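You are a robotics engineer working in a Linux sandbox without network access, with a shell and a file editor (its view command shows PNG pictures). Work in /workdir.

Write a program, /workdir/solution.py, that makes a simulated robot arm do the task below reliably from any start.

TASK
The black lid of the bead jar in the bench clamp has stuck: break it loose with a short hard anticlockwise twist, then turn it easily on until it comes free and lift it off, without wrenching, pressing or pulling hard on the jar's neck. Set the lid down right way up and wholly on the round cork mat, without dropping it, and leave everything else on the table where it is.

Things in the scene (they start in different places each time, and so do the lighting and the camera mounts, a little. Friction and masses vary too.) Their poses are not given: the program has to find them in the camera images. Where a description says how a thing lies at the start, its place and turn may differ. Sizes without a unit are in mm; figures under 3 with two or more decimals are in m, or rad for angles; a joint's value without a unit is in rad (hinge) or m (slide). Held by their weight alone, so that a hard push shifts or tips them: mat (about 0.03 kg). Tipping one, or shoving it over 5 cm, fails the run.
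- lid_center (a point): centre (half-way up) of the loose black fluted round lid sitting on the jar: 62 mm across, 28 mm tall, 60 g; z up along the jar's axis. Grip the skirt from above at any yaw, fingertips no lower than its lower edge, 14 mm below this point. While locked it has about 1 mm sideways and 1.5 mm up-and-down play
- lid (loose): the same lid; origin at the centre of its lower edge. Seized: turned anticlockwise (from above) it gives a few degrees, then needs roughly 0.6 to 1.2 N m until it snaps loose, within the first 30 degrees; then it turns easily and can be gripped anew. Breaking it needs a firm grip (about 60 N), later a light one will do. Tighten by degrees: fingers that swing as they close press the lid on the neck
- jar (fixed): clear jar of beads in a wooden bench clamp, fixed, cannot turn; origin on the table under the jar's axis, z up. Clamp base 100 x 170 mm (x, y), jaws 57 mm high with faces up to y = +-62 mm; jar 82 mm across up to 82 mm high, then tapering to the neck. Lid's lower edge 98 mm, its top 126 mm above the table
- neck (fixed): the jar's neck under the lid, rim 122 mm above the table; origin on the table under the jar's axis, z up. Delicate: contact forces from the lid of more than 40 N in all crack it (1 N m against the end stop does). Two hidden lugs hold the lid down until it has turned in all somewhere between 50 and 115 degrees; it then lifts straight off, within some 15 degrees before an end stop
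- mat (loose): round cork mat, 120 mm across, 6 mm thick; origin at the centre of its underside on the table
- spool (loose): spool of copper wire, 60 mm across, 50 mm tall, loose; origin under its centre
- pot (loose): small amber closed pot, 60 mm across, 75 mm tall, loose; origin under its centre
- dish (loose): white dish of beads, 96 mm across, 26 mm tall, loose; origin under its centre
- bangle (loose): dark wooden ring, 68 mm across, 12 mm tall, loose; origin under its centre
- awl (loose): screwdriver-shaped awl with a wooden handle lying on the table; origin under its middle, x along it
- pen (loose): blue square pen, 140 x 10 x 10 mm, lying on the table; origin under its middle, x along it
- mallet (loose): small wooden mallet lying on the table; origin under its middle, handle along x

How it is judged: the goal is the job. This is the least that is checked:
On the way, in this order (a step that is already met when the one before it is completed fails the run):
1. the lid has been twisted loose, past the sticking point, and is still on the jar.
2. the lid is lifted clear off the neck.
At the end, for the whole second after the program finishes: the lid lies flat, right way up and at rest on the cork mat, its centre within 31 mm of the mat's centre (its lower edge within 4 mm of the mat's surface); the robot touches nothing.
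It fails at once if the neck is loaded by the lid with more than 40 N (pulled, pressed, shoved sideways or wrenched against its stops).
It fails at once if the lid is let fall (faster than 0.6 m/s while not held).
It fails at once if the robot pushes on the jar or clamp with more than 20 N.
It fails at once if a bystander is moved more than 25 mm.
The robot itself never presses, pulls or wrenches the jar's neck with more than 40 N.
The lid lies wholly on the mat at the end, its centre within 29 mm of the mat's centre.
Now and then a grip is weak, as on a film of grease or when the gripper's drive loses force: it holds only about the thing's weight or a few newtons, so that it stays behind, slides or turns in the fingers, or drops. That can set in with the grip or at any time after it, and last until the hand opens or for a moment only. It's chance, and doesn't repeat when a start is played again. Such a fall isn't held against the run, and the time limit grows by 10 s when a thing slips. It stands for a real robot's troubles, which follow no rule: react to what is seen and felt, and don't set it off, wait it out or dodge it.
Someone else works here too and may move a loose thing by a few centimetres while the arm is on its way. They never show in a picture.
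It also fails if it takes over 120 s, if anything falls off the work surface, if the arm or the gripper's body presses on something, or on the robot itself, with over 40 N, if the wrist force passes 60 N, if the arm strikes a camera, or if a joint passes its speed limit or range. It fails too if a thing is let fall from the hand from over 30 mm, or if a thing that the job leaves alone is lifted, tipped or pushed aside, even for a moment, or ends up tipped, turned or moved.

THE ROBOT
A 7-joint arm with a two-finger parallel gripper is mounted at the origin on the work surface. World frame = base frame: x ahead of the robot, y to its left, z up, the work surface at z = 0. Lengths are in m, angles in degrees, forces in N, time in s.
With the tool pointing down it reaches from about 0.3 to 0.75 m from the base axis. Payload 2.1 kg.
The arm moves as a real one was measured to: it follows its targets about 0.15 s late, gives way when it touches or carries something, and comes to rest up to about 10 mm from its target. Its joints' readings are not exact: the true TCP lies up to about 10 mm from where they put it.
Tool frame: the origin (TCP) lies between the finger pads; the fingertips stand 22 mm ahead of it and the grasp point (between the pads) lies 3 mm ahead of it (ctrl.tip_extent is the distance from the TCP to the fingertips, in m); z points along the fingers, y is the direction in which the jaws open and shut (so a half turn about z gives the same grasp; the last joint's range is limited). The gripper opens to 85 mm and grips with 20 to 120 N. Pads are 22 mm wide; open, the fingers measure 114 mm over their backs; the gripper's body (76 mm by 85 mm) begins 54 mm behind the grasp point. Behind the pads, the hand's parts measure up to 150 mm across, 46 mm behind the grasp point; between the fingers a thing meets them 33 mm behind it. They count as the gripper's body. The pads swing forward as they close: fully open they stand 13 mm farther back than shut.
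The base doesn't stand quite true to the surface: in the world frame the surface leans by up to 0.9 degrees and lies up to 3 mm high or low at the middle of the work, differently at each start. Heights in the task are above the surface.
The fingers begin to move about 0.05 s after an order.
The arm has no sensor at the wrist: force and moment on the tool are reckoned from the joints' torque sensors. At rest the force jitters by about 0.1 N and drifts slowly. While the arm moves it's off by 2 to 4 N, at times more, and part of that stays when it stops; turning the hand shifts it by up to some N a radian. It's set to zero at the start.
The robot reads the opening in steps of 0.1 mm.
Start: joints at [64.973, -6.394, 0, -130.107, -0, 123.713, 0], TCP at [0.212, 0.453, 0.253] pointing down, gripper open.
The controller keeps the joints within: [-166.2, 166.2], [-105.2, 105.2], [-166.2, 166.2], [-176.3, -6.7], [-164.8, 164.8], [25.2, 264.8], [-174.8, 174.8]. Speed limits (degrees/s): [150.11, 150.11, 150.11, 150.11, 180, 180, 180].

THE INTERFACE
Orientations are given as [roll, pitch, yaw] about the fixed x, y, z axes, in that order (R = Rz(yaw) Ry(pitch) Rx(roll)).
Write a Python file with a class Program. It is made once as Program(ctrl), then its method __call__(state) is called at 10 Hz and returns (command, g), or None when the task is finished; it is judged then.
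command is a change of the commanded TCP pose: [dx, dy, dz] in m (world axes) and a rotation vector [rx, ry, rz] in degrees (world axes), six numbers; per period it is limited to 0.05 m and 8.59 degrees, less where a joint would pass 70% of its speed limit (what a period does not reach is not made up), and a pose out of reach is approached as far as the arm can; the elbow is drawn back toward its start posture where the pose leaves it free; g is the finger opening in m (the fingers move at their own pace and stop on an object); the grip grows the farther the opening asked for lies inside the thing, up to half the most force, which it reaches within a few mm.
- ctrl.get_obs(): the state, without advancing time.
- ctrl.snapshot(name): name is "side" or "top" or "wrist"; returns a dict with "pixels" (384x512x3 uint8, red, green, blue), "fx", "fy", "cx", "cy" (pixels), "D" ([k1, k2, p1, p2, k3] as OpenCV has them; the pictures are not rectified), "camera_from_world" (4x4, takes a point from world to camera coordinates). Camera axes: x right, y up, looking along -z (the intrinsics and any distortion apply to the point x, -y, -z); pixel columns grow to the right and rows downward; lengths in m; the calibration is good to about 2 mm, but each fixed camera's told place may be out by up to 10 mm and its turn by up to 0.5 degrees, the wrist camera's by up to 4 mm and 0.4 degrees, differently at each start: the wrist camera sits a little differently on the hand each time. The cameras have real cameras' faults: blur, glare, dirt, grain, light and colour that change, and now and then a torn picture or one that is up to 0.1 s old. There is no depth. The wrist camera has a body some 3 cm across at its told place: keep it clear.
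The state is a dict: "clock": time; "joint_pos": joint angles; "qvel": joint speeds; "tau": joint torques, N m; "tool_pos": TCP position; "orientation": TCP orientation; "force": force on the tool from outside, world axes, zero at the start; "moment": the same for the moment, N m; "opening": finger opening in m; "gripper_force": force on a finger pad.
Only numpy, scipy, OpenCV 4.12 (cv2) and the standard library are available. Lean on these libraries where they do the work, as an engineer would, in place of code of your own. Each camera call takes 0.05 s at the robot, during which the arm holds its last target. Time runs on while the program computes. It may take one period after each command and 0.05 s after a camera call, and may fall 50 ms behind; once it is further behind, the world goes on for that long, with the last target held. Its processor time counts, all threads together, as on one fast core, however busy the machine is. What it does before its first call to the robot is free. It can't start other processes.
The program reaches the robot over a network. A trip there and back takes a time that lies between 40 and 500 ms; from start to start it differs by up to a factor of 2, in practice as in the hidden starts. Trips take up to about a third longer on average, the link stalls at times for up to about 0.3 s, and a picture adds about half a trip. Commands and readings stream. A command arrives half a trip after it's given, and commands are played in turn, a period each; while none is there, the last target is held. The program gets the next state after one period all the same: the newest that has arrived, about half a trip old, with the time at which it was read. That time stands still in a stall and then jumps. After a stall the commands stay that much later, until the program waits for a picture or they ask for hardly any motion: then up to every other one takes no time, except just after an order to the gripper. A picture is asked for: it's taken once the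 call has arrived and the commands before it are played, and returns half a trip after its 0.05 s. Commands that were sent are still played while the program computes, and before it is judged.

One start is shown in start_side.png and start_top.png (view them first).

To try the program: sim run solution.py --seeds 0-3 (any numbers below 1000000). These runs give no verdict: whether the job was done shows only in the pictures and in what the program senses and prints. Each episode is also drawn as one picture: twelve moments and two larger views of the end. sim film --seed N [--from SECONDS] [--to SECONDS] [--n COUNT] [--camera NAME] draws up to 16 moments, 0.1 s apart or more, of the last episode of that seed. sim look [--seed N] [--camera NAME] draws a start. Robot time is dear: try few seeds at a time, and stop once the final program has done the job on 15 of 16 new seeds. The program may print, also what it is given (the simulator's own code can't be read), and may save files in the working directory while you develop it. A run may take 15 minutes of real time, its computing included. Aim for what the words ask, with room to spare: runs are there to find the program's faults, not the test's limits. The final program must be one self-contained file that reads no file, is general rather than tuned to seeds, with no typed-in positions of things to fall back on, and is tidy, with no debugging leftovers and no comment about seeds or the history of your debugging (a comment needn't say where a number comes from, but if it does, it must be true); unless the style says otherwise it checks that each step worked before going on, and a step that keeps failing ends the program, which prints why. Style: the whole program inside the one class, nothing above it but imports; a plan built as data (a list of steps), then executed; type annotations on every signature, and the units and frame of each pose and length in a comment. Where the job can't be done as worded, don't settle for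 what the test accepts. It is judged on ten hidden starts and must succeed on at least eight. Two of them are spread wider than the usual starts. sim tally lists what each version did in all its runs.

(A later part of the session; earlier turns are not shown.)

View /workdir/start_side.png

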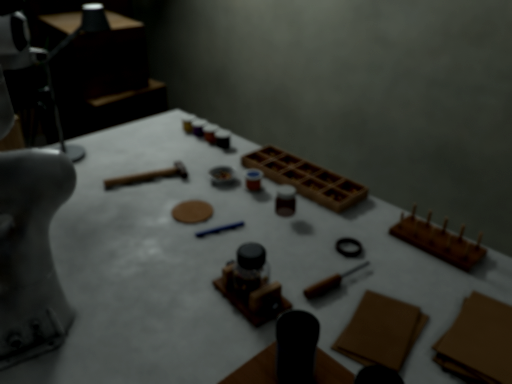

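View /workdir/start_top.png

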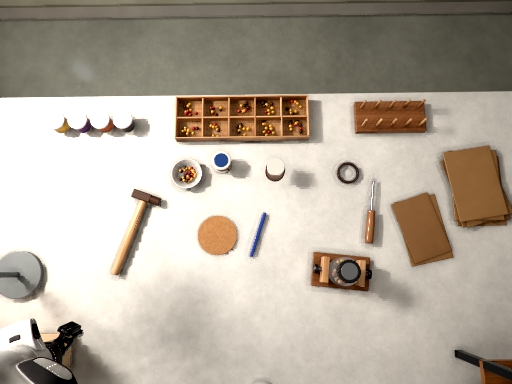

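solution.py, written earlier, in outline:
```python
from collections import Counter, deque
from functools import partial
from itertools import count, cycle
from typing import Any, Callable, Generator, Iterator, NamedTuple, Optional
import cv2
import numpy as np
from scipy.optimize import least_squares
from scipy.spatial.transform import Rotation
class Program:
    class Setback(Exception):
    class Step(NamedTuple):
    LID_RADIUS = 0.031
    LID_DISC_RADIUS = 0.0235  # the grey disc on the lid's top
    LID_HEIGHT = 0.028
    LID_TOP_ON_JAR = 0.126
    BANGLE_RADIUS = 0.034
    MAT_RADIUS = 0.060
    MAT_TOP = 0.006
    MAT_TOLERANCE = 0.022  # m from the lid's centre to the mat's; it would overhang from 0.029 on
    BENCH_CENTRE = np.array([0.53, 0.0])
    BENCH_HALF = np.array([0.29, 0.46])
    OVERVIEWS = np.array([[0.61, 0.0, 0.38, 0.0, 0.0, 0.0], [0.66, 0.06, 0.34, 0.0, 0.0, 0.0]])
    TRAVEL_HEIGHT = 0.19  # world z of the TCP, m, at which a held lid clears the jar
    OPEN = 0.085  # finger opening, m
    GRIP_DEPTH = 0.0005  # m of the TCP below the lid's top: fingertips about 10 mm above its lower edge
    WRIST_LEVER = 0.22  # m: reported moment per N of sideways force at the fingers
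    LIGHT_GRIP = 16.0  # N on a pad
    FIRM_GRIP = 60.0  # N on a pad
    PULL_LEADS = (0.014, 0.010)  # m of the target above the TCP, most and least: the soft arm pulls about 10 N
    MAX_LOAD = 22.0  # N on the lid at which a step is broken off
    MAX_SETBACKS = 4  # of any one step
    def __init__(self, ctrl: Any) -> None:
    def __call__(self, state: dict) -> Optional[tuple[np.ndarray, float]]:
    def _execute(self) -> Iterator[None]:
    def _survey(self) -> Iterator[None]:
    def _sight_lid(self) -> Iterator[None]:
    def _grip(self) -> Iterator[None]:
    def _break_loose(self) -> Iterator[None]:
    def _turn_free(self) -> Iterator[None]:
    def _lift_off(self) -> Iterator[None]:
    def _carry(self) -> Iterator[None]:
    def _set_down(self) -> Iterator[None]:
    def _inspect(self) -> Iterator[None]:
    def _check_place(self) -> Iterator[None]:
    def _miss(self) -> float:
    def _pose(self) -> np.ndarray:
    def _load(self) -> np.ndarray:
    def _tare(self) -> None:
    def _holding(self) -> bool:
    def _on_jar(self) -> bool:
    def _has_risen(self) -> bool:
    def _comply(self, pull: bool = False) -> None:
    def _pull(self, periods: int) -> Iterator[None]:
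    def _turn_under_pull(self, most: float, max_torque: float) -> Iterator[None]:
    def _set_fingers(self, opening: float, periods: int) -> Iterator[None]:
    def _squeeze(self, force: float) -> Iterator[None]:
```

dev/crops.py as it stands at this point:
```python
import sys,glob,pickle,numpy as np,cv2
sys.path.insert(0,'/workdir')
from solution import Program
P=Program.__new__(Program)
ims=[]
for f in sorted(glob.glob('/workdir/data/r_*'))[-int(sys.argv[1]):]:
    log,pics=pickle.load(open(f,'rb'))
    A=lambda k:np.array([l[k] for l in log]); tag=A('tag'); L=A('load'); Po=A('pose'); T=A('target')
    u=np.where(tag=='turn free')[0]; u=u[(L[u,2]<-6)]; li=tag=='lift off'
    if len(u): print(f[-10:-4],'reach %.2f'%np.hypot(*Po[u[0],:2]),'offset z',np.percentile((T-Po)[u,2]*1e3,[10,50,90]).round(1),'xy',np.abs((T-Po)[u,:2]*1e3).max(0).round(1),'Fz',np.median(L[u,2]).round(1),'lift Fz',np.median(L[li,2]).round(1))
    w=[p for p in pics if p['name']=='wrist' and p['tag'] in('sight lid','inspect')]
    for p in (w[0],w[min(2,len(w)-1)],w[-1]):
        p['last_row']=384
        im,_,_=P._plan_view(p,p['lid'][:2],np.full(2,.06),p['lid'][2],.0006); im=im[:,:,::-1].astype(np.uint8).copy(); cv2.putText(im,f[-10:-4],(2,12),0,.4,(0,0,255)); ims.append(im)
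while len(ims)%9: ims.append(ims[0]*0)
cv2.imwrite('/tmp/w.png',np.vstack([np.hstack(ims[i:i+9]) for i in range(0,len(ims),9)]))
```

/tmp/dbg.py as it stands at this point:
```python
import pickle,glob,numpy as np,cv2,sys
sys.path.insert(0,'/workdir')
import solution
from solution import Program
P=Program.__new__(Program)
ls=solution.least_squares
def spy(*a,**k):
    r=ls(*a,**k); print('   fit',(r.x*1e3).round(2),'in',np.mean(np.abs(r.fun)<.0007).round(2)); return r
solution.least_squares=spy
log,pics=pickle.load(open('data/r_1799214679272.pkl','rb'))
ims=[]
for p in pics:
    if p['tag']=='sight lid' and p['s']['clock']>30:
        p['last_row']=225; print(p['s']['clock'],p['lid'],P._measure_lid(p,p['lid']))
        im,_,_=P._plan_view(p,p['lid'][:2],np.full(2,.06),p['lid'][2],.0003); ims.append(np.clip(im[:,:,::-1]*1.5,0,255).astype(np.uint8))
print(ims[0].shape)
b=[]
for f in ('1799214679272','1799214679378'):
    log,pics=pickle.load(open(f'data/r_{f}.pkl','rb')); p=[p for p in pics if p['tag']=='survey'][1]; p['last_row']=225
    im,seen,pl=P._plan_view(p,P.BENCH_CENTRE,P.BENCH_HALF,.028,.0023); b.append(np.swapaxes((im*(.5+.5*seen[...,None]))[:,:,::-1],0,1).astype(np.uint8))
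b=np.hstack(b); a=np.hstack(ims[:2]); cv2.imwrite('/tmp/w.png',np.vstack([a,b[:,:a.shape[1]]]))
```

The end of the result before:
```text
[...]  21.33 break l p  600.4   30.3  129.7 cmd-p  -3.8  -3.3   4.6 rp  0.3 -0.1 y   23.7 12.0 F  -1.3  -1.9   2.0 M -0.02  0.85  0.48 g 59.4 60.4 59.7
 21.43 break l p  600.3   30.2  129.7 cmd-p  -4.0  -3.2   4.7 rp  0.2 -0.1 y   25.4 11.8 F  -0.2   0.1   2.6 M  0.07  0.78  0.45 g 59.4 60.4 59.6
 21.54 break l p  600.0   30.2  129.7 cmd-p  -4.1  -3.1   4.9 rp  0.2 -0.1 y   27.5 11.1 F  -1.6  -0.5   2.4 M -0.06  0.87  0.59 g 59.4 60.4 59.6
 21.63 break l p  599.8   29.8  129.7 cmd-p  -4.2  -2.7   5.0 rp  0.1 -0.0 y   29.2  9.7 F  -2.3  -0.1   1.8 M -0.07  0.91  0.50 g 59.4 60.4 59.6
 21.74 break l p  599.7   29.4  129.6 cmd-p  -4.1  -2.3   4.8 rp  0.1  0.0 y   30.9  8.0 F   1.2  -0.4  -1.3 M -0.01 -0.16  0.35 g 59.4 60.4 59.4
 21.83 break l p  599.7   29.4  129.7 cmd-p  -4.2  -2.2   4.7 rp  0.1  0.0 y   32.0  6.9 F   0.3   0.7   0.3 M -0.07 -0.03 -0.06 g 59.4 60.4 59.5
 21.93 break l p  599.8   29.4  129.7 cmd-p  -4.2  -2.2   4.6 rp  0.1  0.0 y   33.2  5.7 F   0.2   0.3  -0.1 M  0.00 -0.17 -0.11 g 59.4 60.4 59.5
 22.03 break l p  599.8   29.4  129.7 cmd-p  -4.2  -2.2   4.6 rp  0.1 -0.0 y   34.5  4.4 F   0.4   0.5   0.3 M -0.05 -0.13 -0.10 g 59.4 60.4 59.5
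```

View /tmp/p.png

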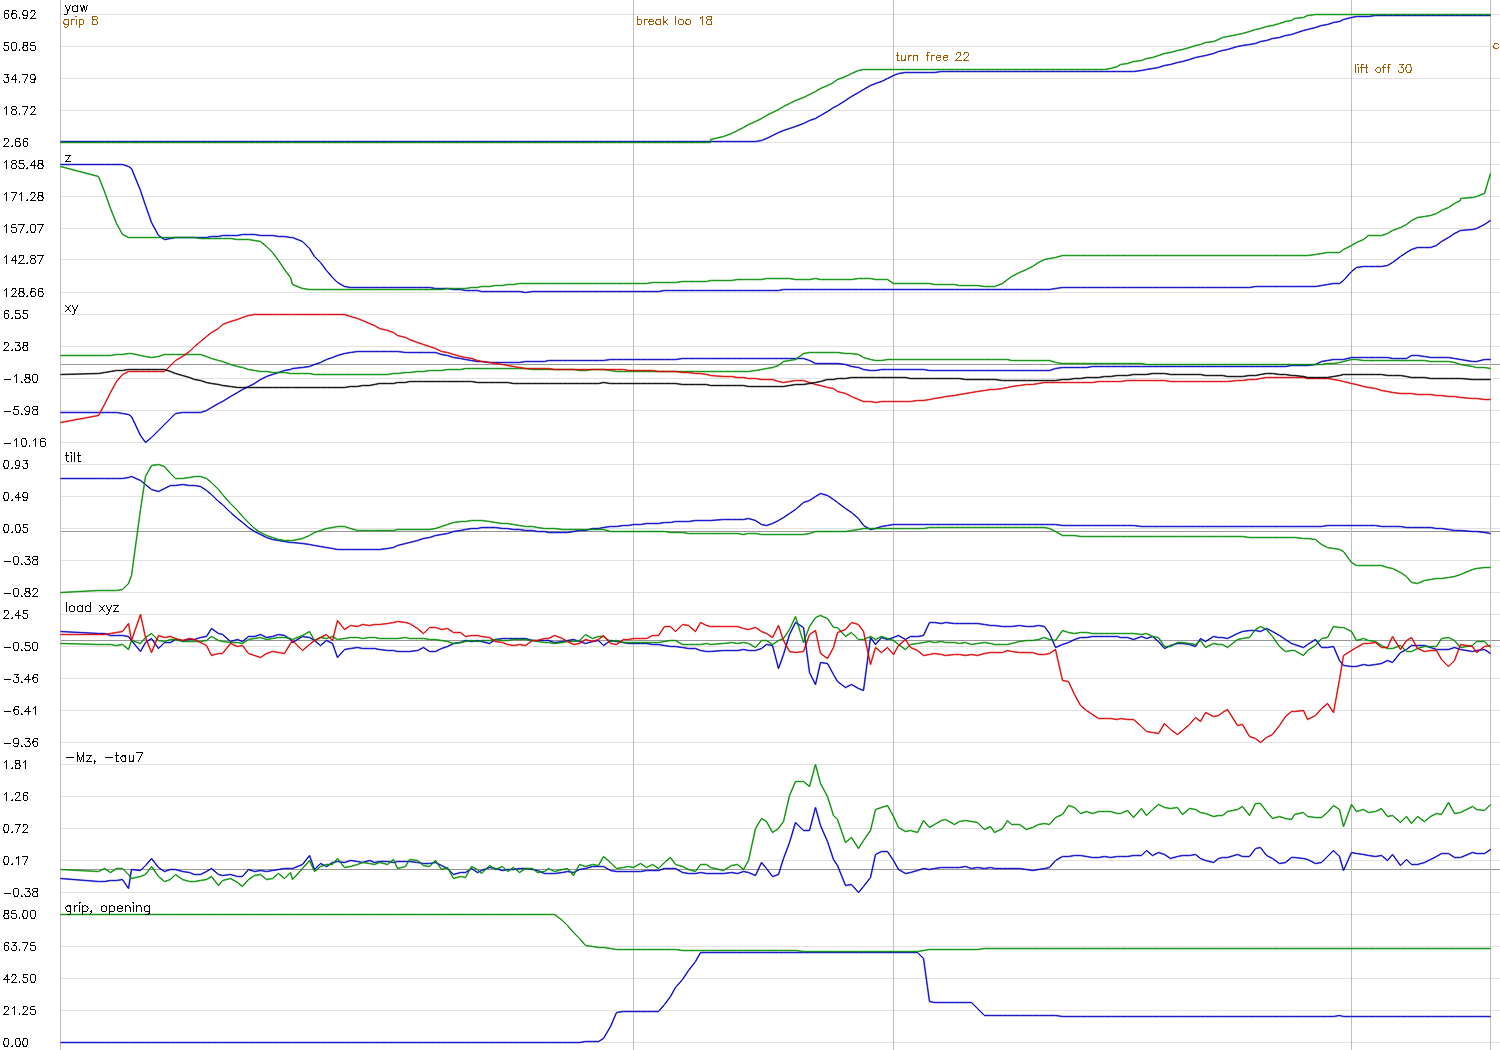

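```bash
cd /workdir; sim run solution.py --seeds 108-115; python3 - <<'E'
import cv2,glob,numpy as np
ims=[]
for s in range(100,116):
    f=sorted(glob.glob(f'/workdir/pics/film_*_{s}.png'))[0]; im=cv2.imread(f)[675:,:600]; im=cv2.resize(im,(480,360)); cv2.putText(im,str(s),(400,20),0,.7,(0,0,255),2); ims.append(im)
cv2.imwrite('/tmp/w.png',np.vstack([np.hstack(ims[i:i+4]) for i in range(0,16,4)]))
E
```

View /tmp/w.png

```text
seed 108: ran (54.63 s, 0.07 s of it while the program computed)
  peaks (forces smoothed over 0.04 s; joint_speed as a share of its limit): {'wrist_N': 13.0, 'joint_speed': 0.39}; upsets: ['mat was moved 27 mm at 34.9 s']
  printed:
    Done: the lid lies 3 mm from the mat's centre.
seed 109: ran (53.18 s, 0.07 s of it while the program computed)
  peaks (forces smoothed over 0.04 s; joint_speed as a share of its limit): {'wrist_N': 10.33, 'joint_speed': 0.52}
  printed:
    Done: the lid lies 5 mm from the mat's centre.
seed 110: ran (53.02 s, 0.06 s of it while the program computed)
  peaks (forces smoothed over 0.04 s; joint_speed as a share of its limit): {'wrist_N': 9.21, 'joint_speed': 0.4}
  printed:
    Done: the lid lies 9 mm from the mat's centre.
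seed 111: ran (52.56 s, 0.06 s of it while the program computed)
  peaks (forces smoothed over 0.04 s; joint_speed as a share of its limit): {'wrist_N': 10.42, 'joint_speed': 0.41}
  printed:
    Done: the lid lies 6 mm from the mat's centre.
seed 112: ran (54.5 s, 0.06 s of it while the program computed)
  peaks (forces smoothed over 0.04 s; joint_speed as a share of its limit): {'wrist_N': 11.59, 'joint_speed': 0.53}
  printed:
    Done: the lid lies 4 mm from the mat's centre.
seed 113: ran (50.08 s, 0.06 s of it while the program computed)
  peaks (forces smoothed over 0.04 s; joint_speed as a share of its limit): {'wrist_N': 8.6, 'joint_speed': 0.4}
  printed:
    Done: the lid lies 6 mm from the mat's centre.
seed 114: ran (53.54 s, 0.06 s of it while the program computed)
  peaks (forces smoothed over 0.04 s; joint_speed as a share of its limit): {'wrist_N': 12.79, 'joint_speed': 0.41}
  printed:
    Done: the lid lies 7 mm from the mat's centre.
seed 115: ran (49.38 s, 0.06 s of it while the program computed)
  peaks (forces smoothed over 0.04 s; joint_speed as a share of its limit): {'wrist_N': 13.37, 'joint_speed': 0.51}
  printed:
    Done: the lid lies 3 mm from the mat's centre.
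seed 108 drawn, picture: /workdir/pics/film_41_108.png
seed 109 drawn, picture: /workdir/pics/film_41_109.png
seed 110 drawn, picture: /workdir/pics/film_41_110.png
seed 111 drawn, picture: /workdir/pics/film_41_111.png
seed 112 drawn, picture: /workdir/pics/film_41_112.png
seed 113 drawn, picture: /workdir/pics/film_41_113.png
seed 114 drawn, picture: /workdir/pics/film_41_114.png
seed 115 drawn, picture: /workdir/pics/film_41_115.png
8 run
```

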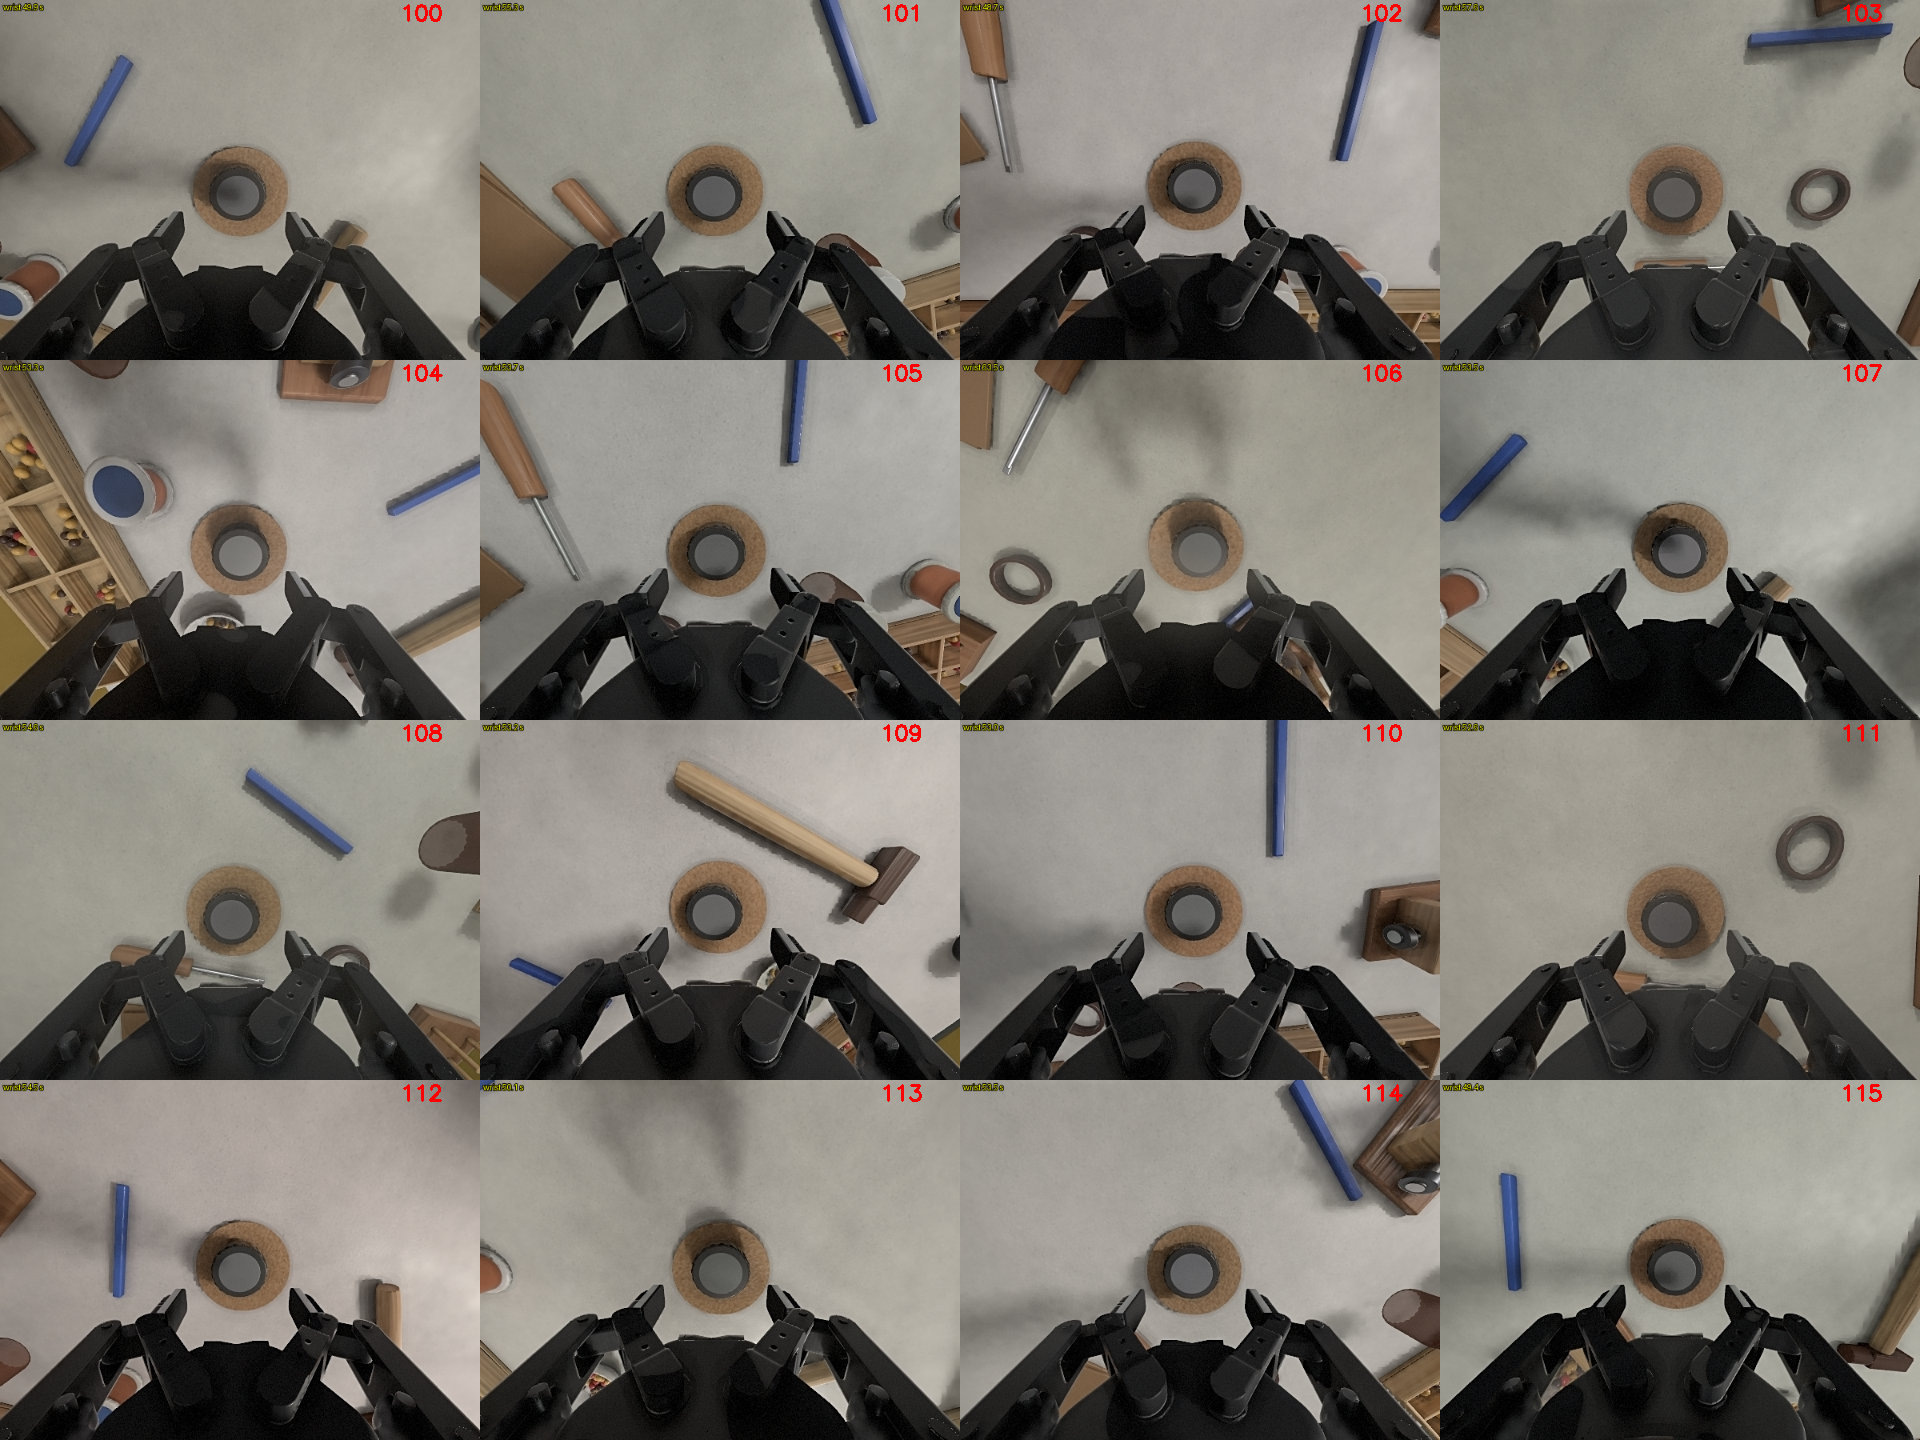

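```bash
cd /workdir; python3 - <<'E'
import ast,re
src=open('solution.py').read(); t=ast.parse(src)
print([type(n).__name__ for n in t.body])
print('unannotated:',[n.name for n in ast.walk(t) if isinstance(n,ast.FunctionDef) and (n.returns is None or any(a.annotation is None and a.arg!='self' for a in n.args.args))],'lambdas:',sum(isinstance(n,ast.Lambda) for n in ast.walk(t)))
print('unused:',[w for w in set(re.findall(r'def (_[a-z_]+)\(|^    ([A-Z_]+) =',src,re.M) and [a or b for a,b in re.findall(r'def (_[a-z][a-z_]+)\(|^    ([A-Z_]+) =',src,re.M)]) if len(re.findall(r'\b'+w+r'\b',src))<2])
print(max(map(len,src.splitlines())),len(src.splitlines()),re.findall(r'seed|debug|open\(',src))
E
rm -rf __pycache__; sim tally | tail -30
```

```text
['ImportFrom', 'ImportFrom', 'ImportFrom', 'ImportFrom', 'Import', 'Import', 'ImportFrom', 'ImportFrom', 'ClassDef']
unannotated: [] lambdas: 0
unused: []
119 655 []
versions 1-2: 2 runs
version 3, /tmp/logged.py: 1 runs, on seeds 2; peak wrist force 8 N, highest fall 0 mm, largest shift of a thing to be left alone 0 mm
version 4, /tmp/logged.py: 1 runs, on seeds 3; peak wrist force 11 N, highest fall 0 mm, largest shift of a thing to be left alone 0 mm
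version 5, /tmp/logged.py: 4 runs, on seeds 4-7; peak wrist force 11 N, highest fall 0 mm, largest shift of a thing to be left alone 0 mm
version 6, /tmp/logged.py: 1 runs, on seeds 8; peak wrist force 8 N, highest fall 0 mm, largest shift of a thing to be left alone 0 mm
version 7, /tmp/logged.py: 3 runs, on seeds 9-11; peak wrist force 13 N, highest fall 130 mm, largest shift of a thing to be left alone 443 mm
version 8, /tmp/logged.py: 1 runs, on seeds 11; peak wrist force 11 N, highest fall 130 mm, largest shift of a thing to be left alone 0 mm
version 9, /tmp/logged.py: 2 runs, on seeds 12-13; peak wrist force 12 N, highest fall 0 mm, largest shift of a thing to be left alone 0 mm
version 10, /tmp/logged.py: 2 runs, on seeds 14-15; peak wrist force 11 N, highest fall 99 mm, largest shift of a thing to be left alone 44 mm
version 11, /tmp/logged.py: 1 runs, on seeds 16; peak wrist force 15 N, highest fall 0 mm, largest shift of a thing to be left alone 0 mm
version 12, /tmp/logged.py: 2 runs, on seeds 17-18; peak wrist force 17 N, highest fall 79 mm, largest shift of a thing to be left alone 0 mm
version 13, /tmp/logged.py: 5 runs, on seeds 20-23,106; peak wrist force 13 N, highest fall 0 mm, largest shift of a thing to be left alone 0 mm
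version 14, solution.py as it stands: 16 runs, on seeds 100-115; peak wrist force 14 N, highest fall 0 mm, largest shift of a thing to be left alone 0 mm
```

```bash
cd /workdir; python3 - <<'E'
import pickle,cv2,numpy as np,sys
from solution import Program
P=Program
rows=[]
for f in ('1799215136442','1799215136456'):
    log,pics=pickle.load(open(f'data/r_{f}.pkl','rb'))
    sv=[p for p in pics if p['tag']=='survey']+[pics[-1]]
    r=[]
    for p in sv:
        im,seen,_=P._plan_view(p,P.BENCH_CENTRE,P.BENCH_HALF,.01,.0015); im=np.swapaxes(im*seen[...,None],0,1)[:,:,::-1].astype(np.uint8).copy()
        cv2.putText(im,f"{p['tag']} {p['s']['clock']:.0f}s",(5,20),0,.6,(0,0,255)); r.append(im)
    rows.append(np.hstack(r))
cv2.imwrite('/tmp/w.png',np.vstack(rows))
E
rm -rf __pycache__
```

View /tmp/w.png

```text
Traceback (most recent call last):
  File "<stdin>", line 10, in <module>
  File "/workdir/solution.py", line 599, in _plan_view
    seen = (u >= 0) & (u < pixels.shape[1]) & (v >= 0) & (v < view["last_row"])
                                                              ~~~~^^^^^^^^^^^^
KeyError: 'last_row'
```

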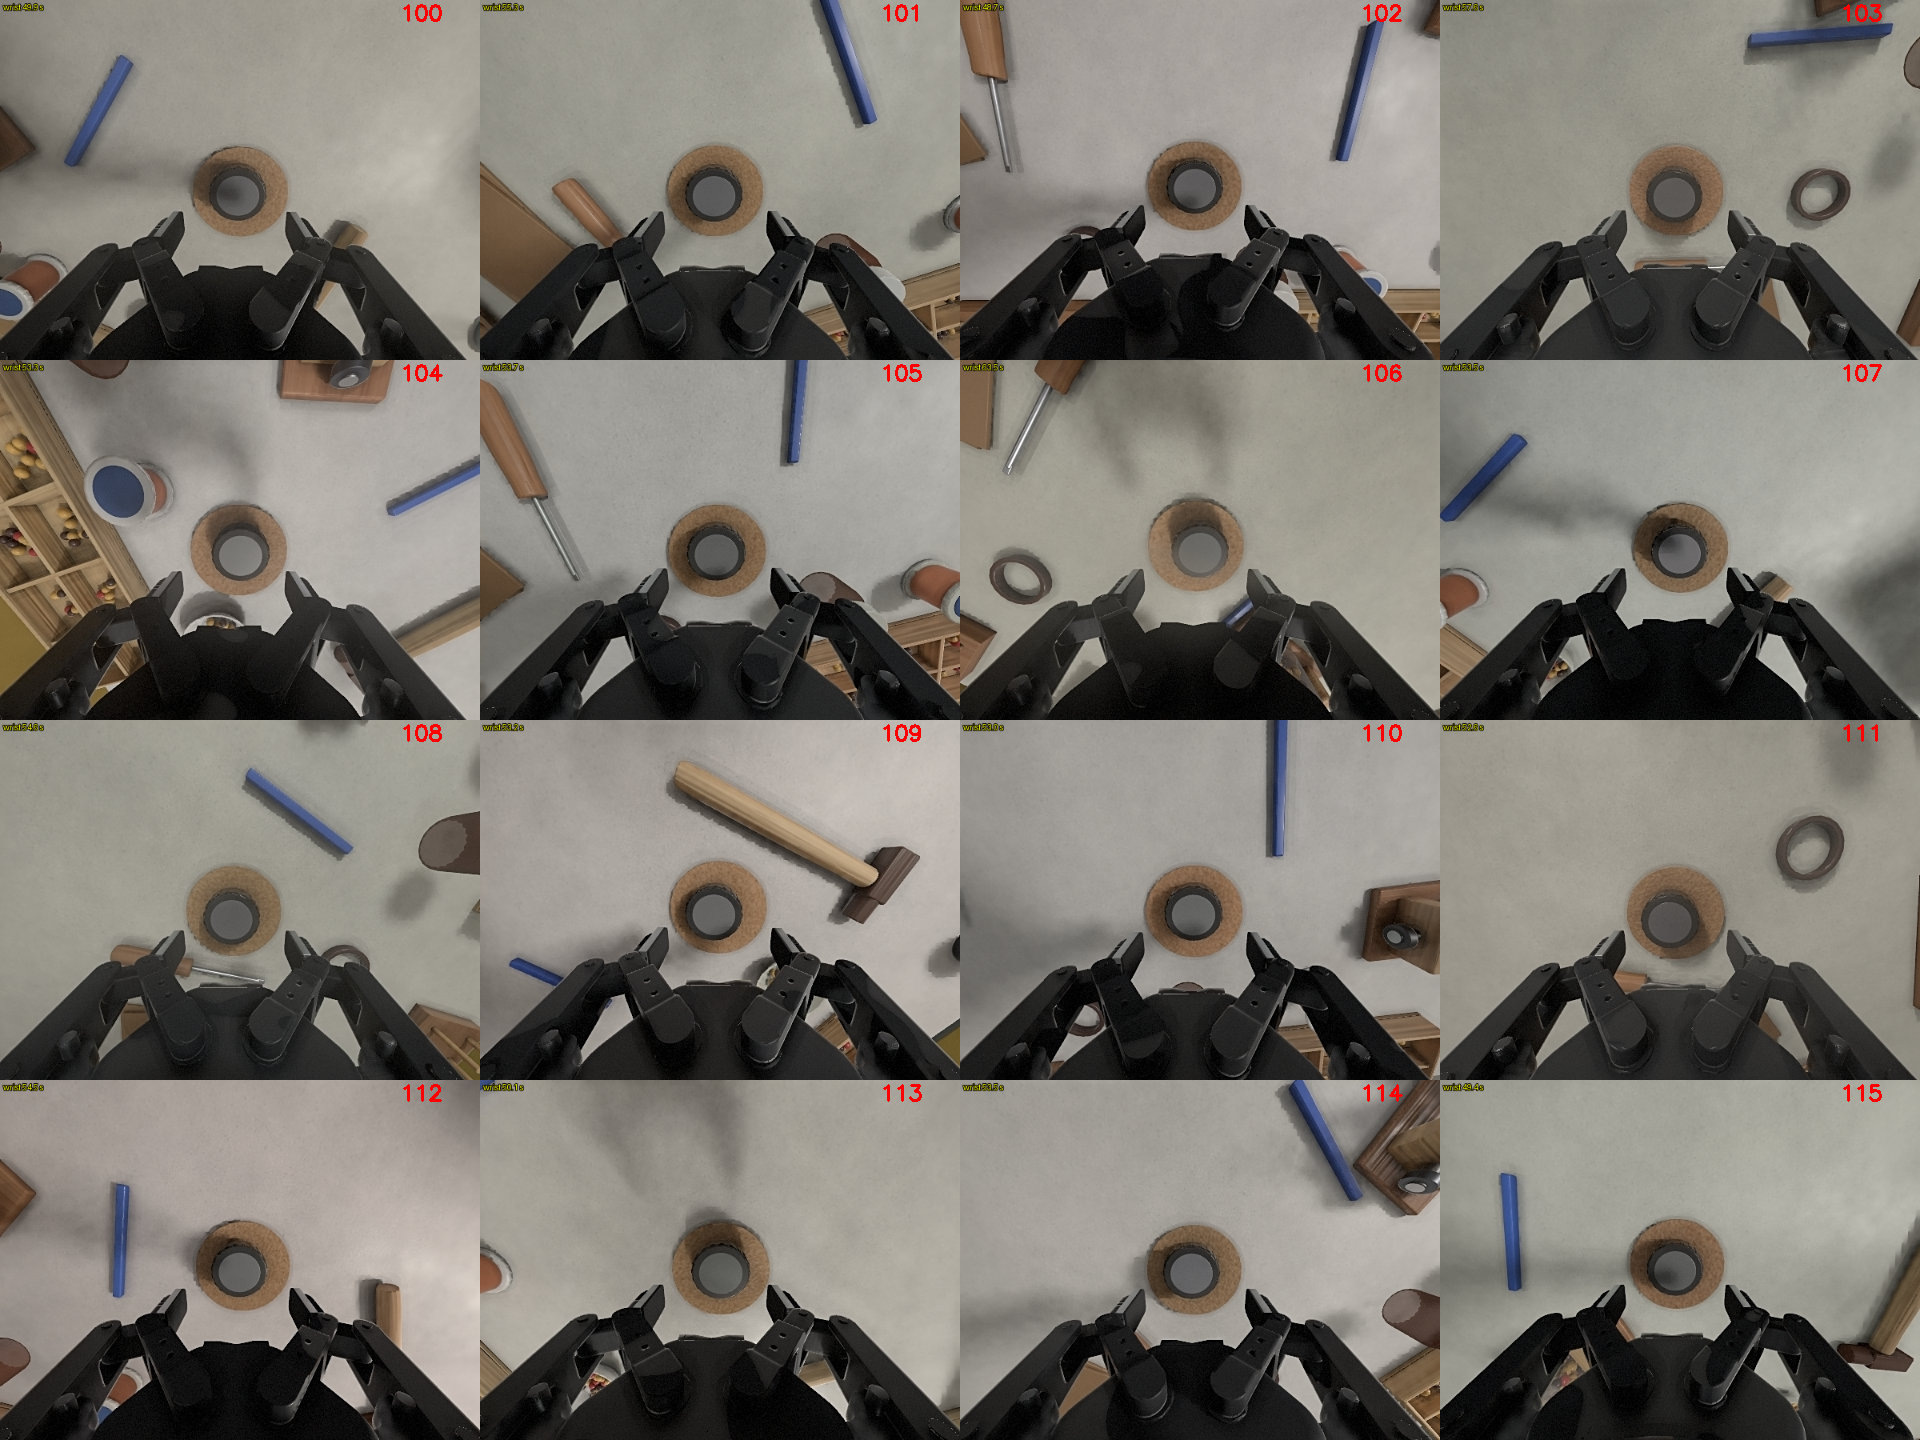

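```bash
cd /workdir; python3 -B - <<'E'
import pickle,cv2,numpy as np,sys
from solution import Program
P=Program
rows=[]
for f in ('1799215136442','1799215136456'):
    log,pics=pickle.load(open(f'data/r_{f}.pkl','rb'))
    r=[]
    for p in [p for p in pics if p['tag']=='survey']+[[p for p in pics if p['tag']=='carry'][-3]]:
        p['last_row']=384
        im,seen,_=P._plan_view(p,P.BENCH_CENTRE,P.BENCH_HALF,.01,.0015); im=np.swapaxes(im*seen[...,None],0,1)[:,:,::-1].astype(np.uint8).copy()
        cv2.putText(im,f"{p['tag']} {p['s']['clock']:.0f}s",(5,20),0,.6,(0,0,255)); r.append(im)
    rows.append(np.hstack(r))
cv2.imwrite('/tmp/w3.png',np.vstack(rows))
E
```

View /tmp/w3.png

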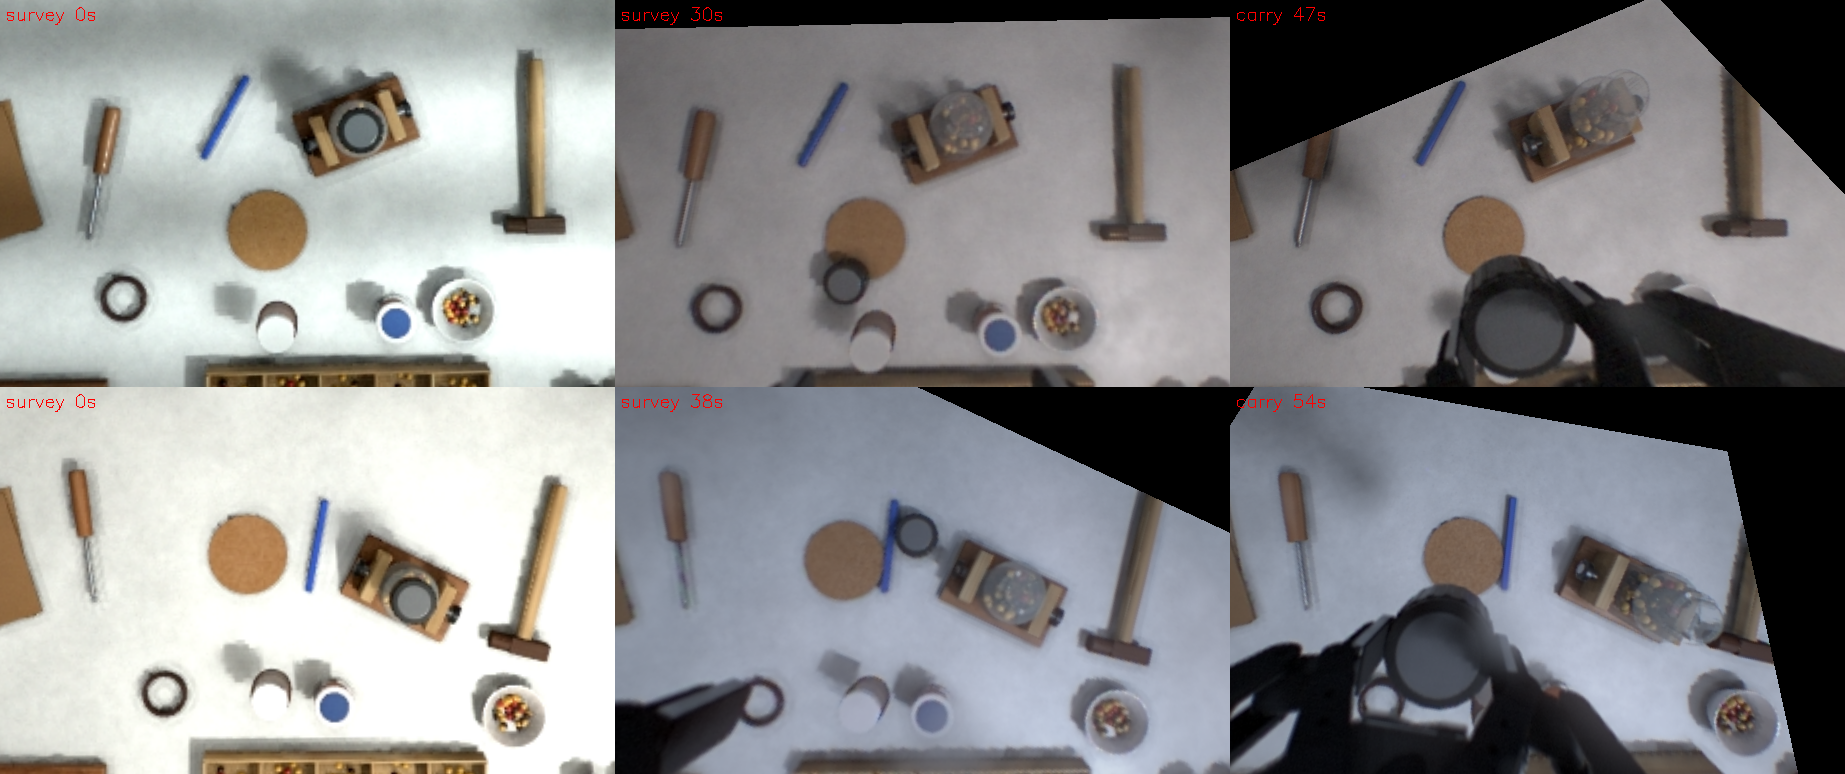

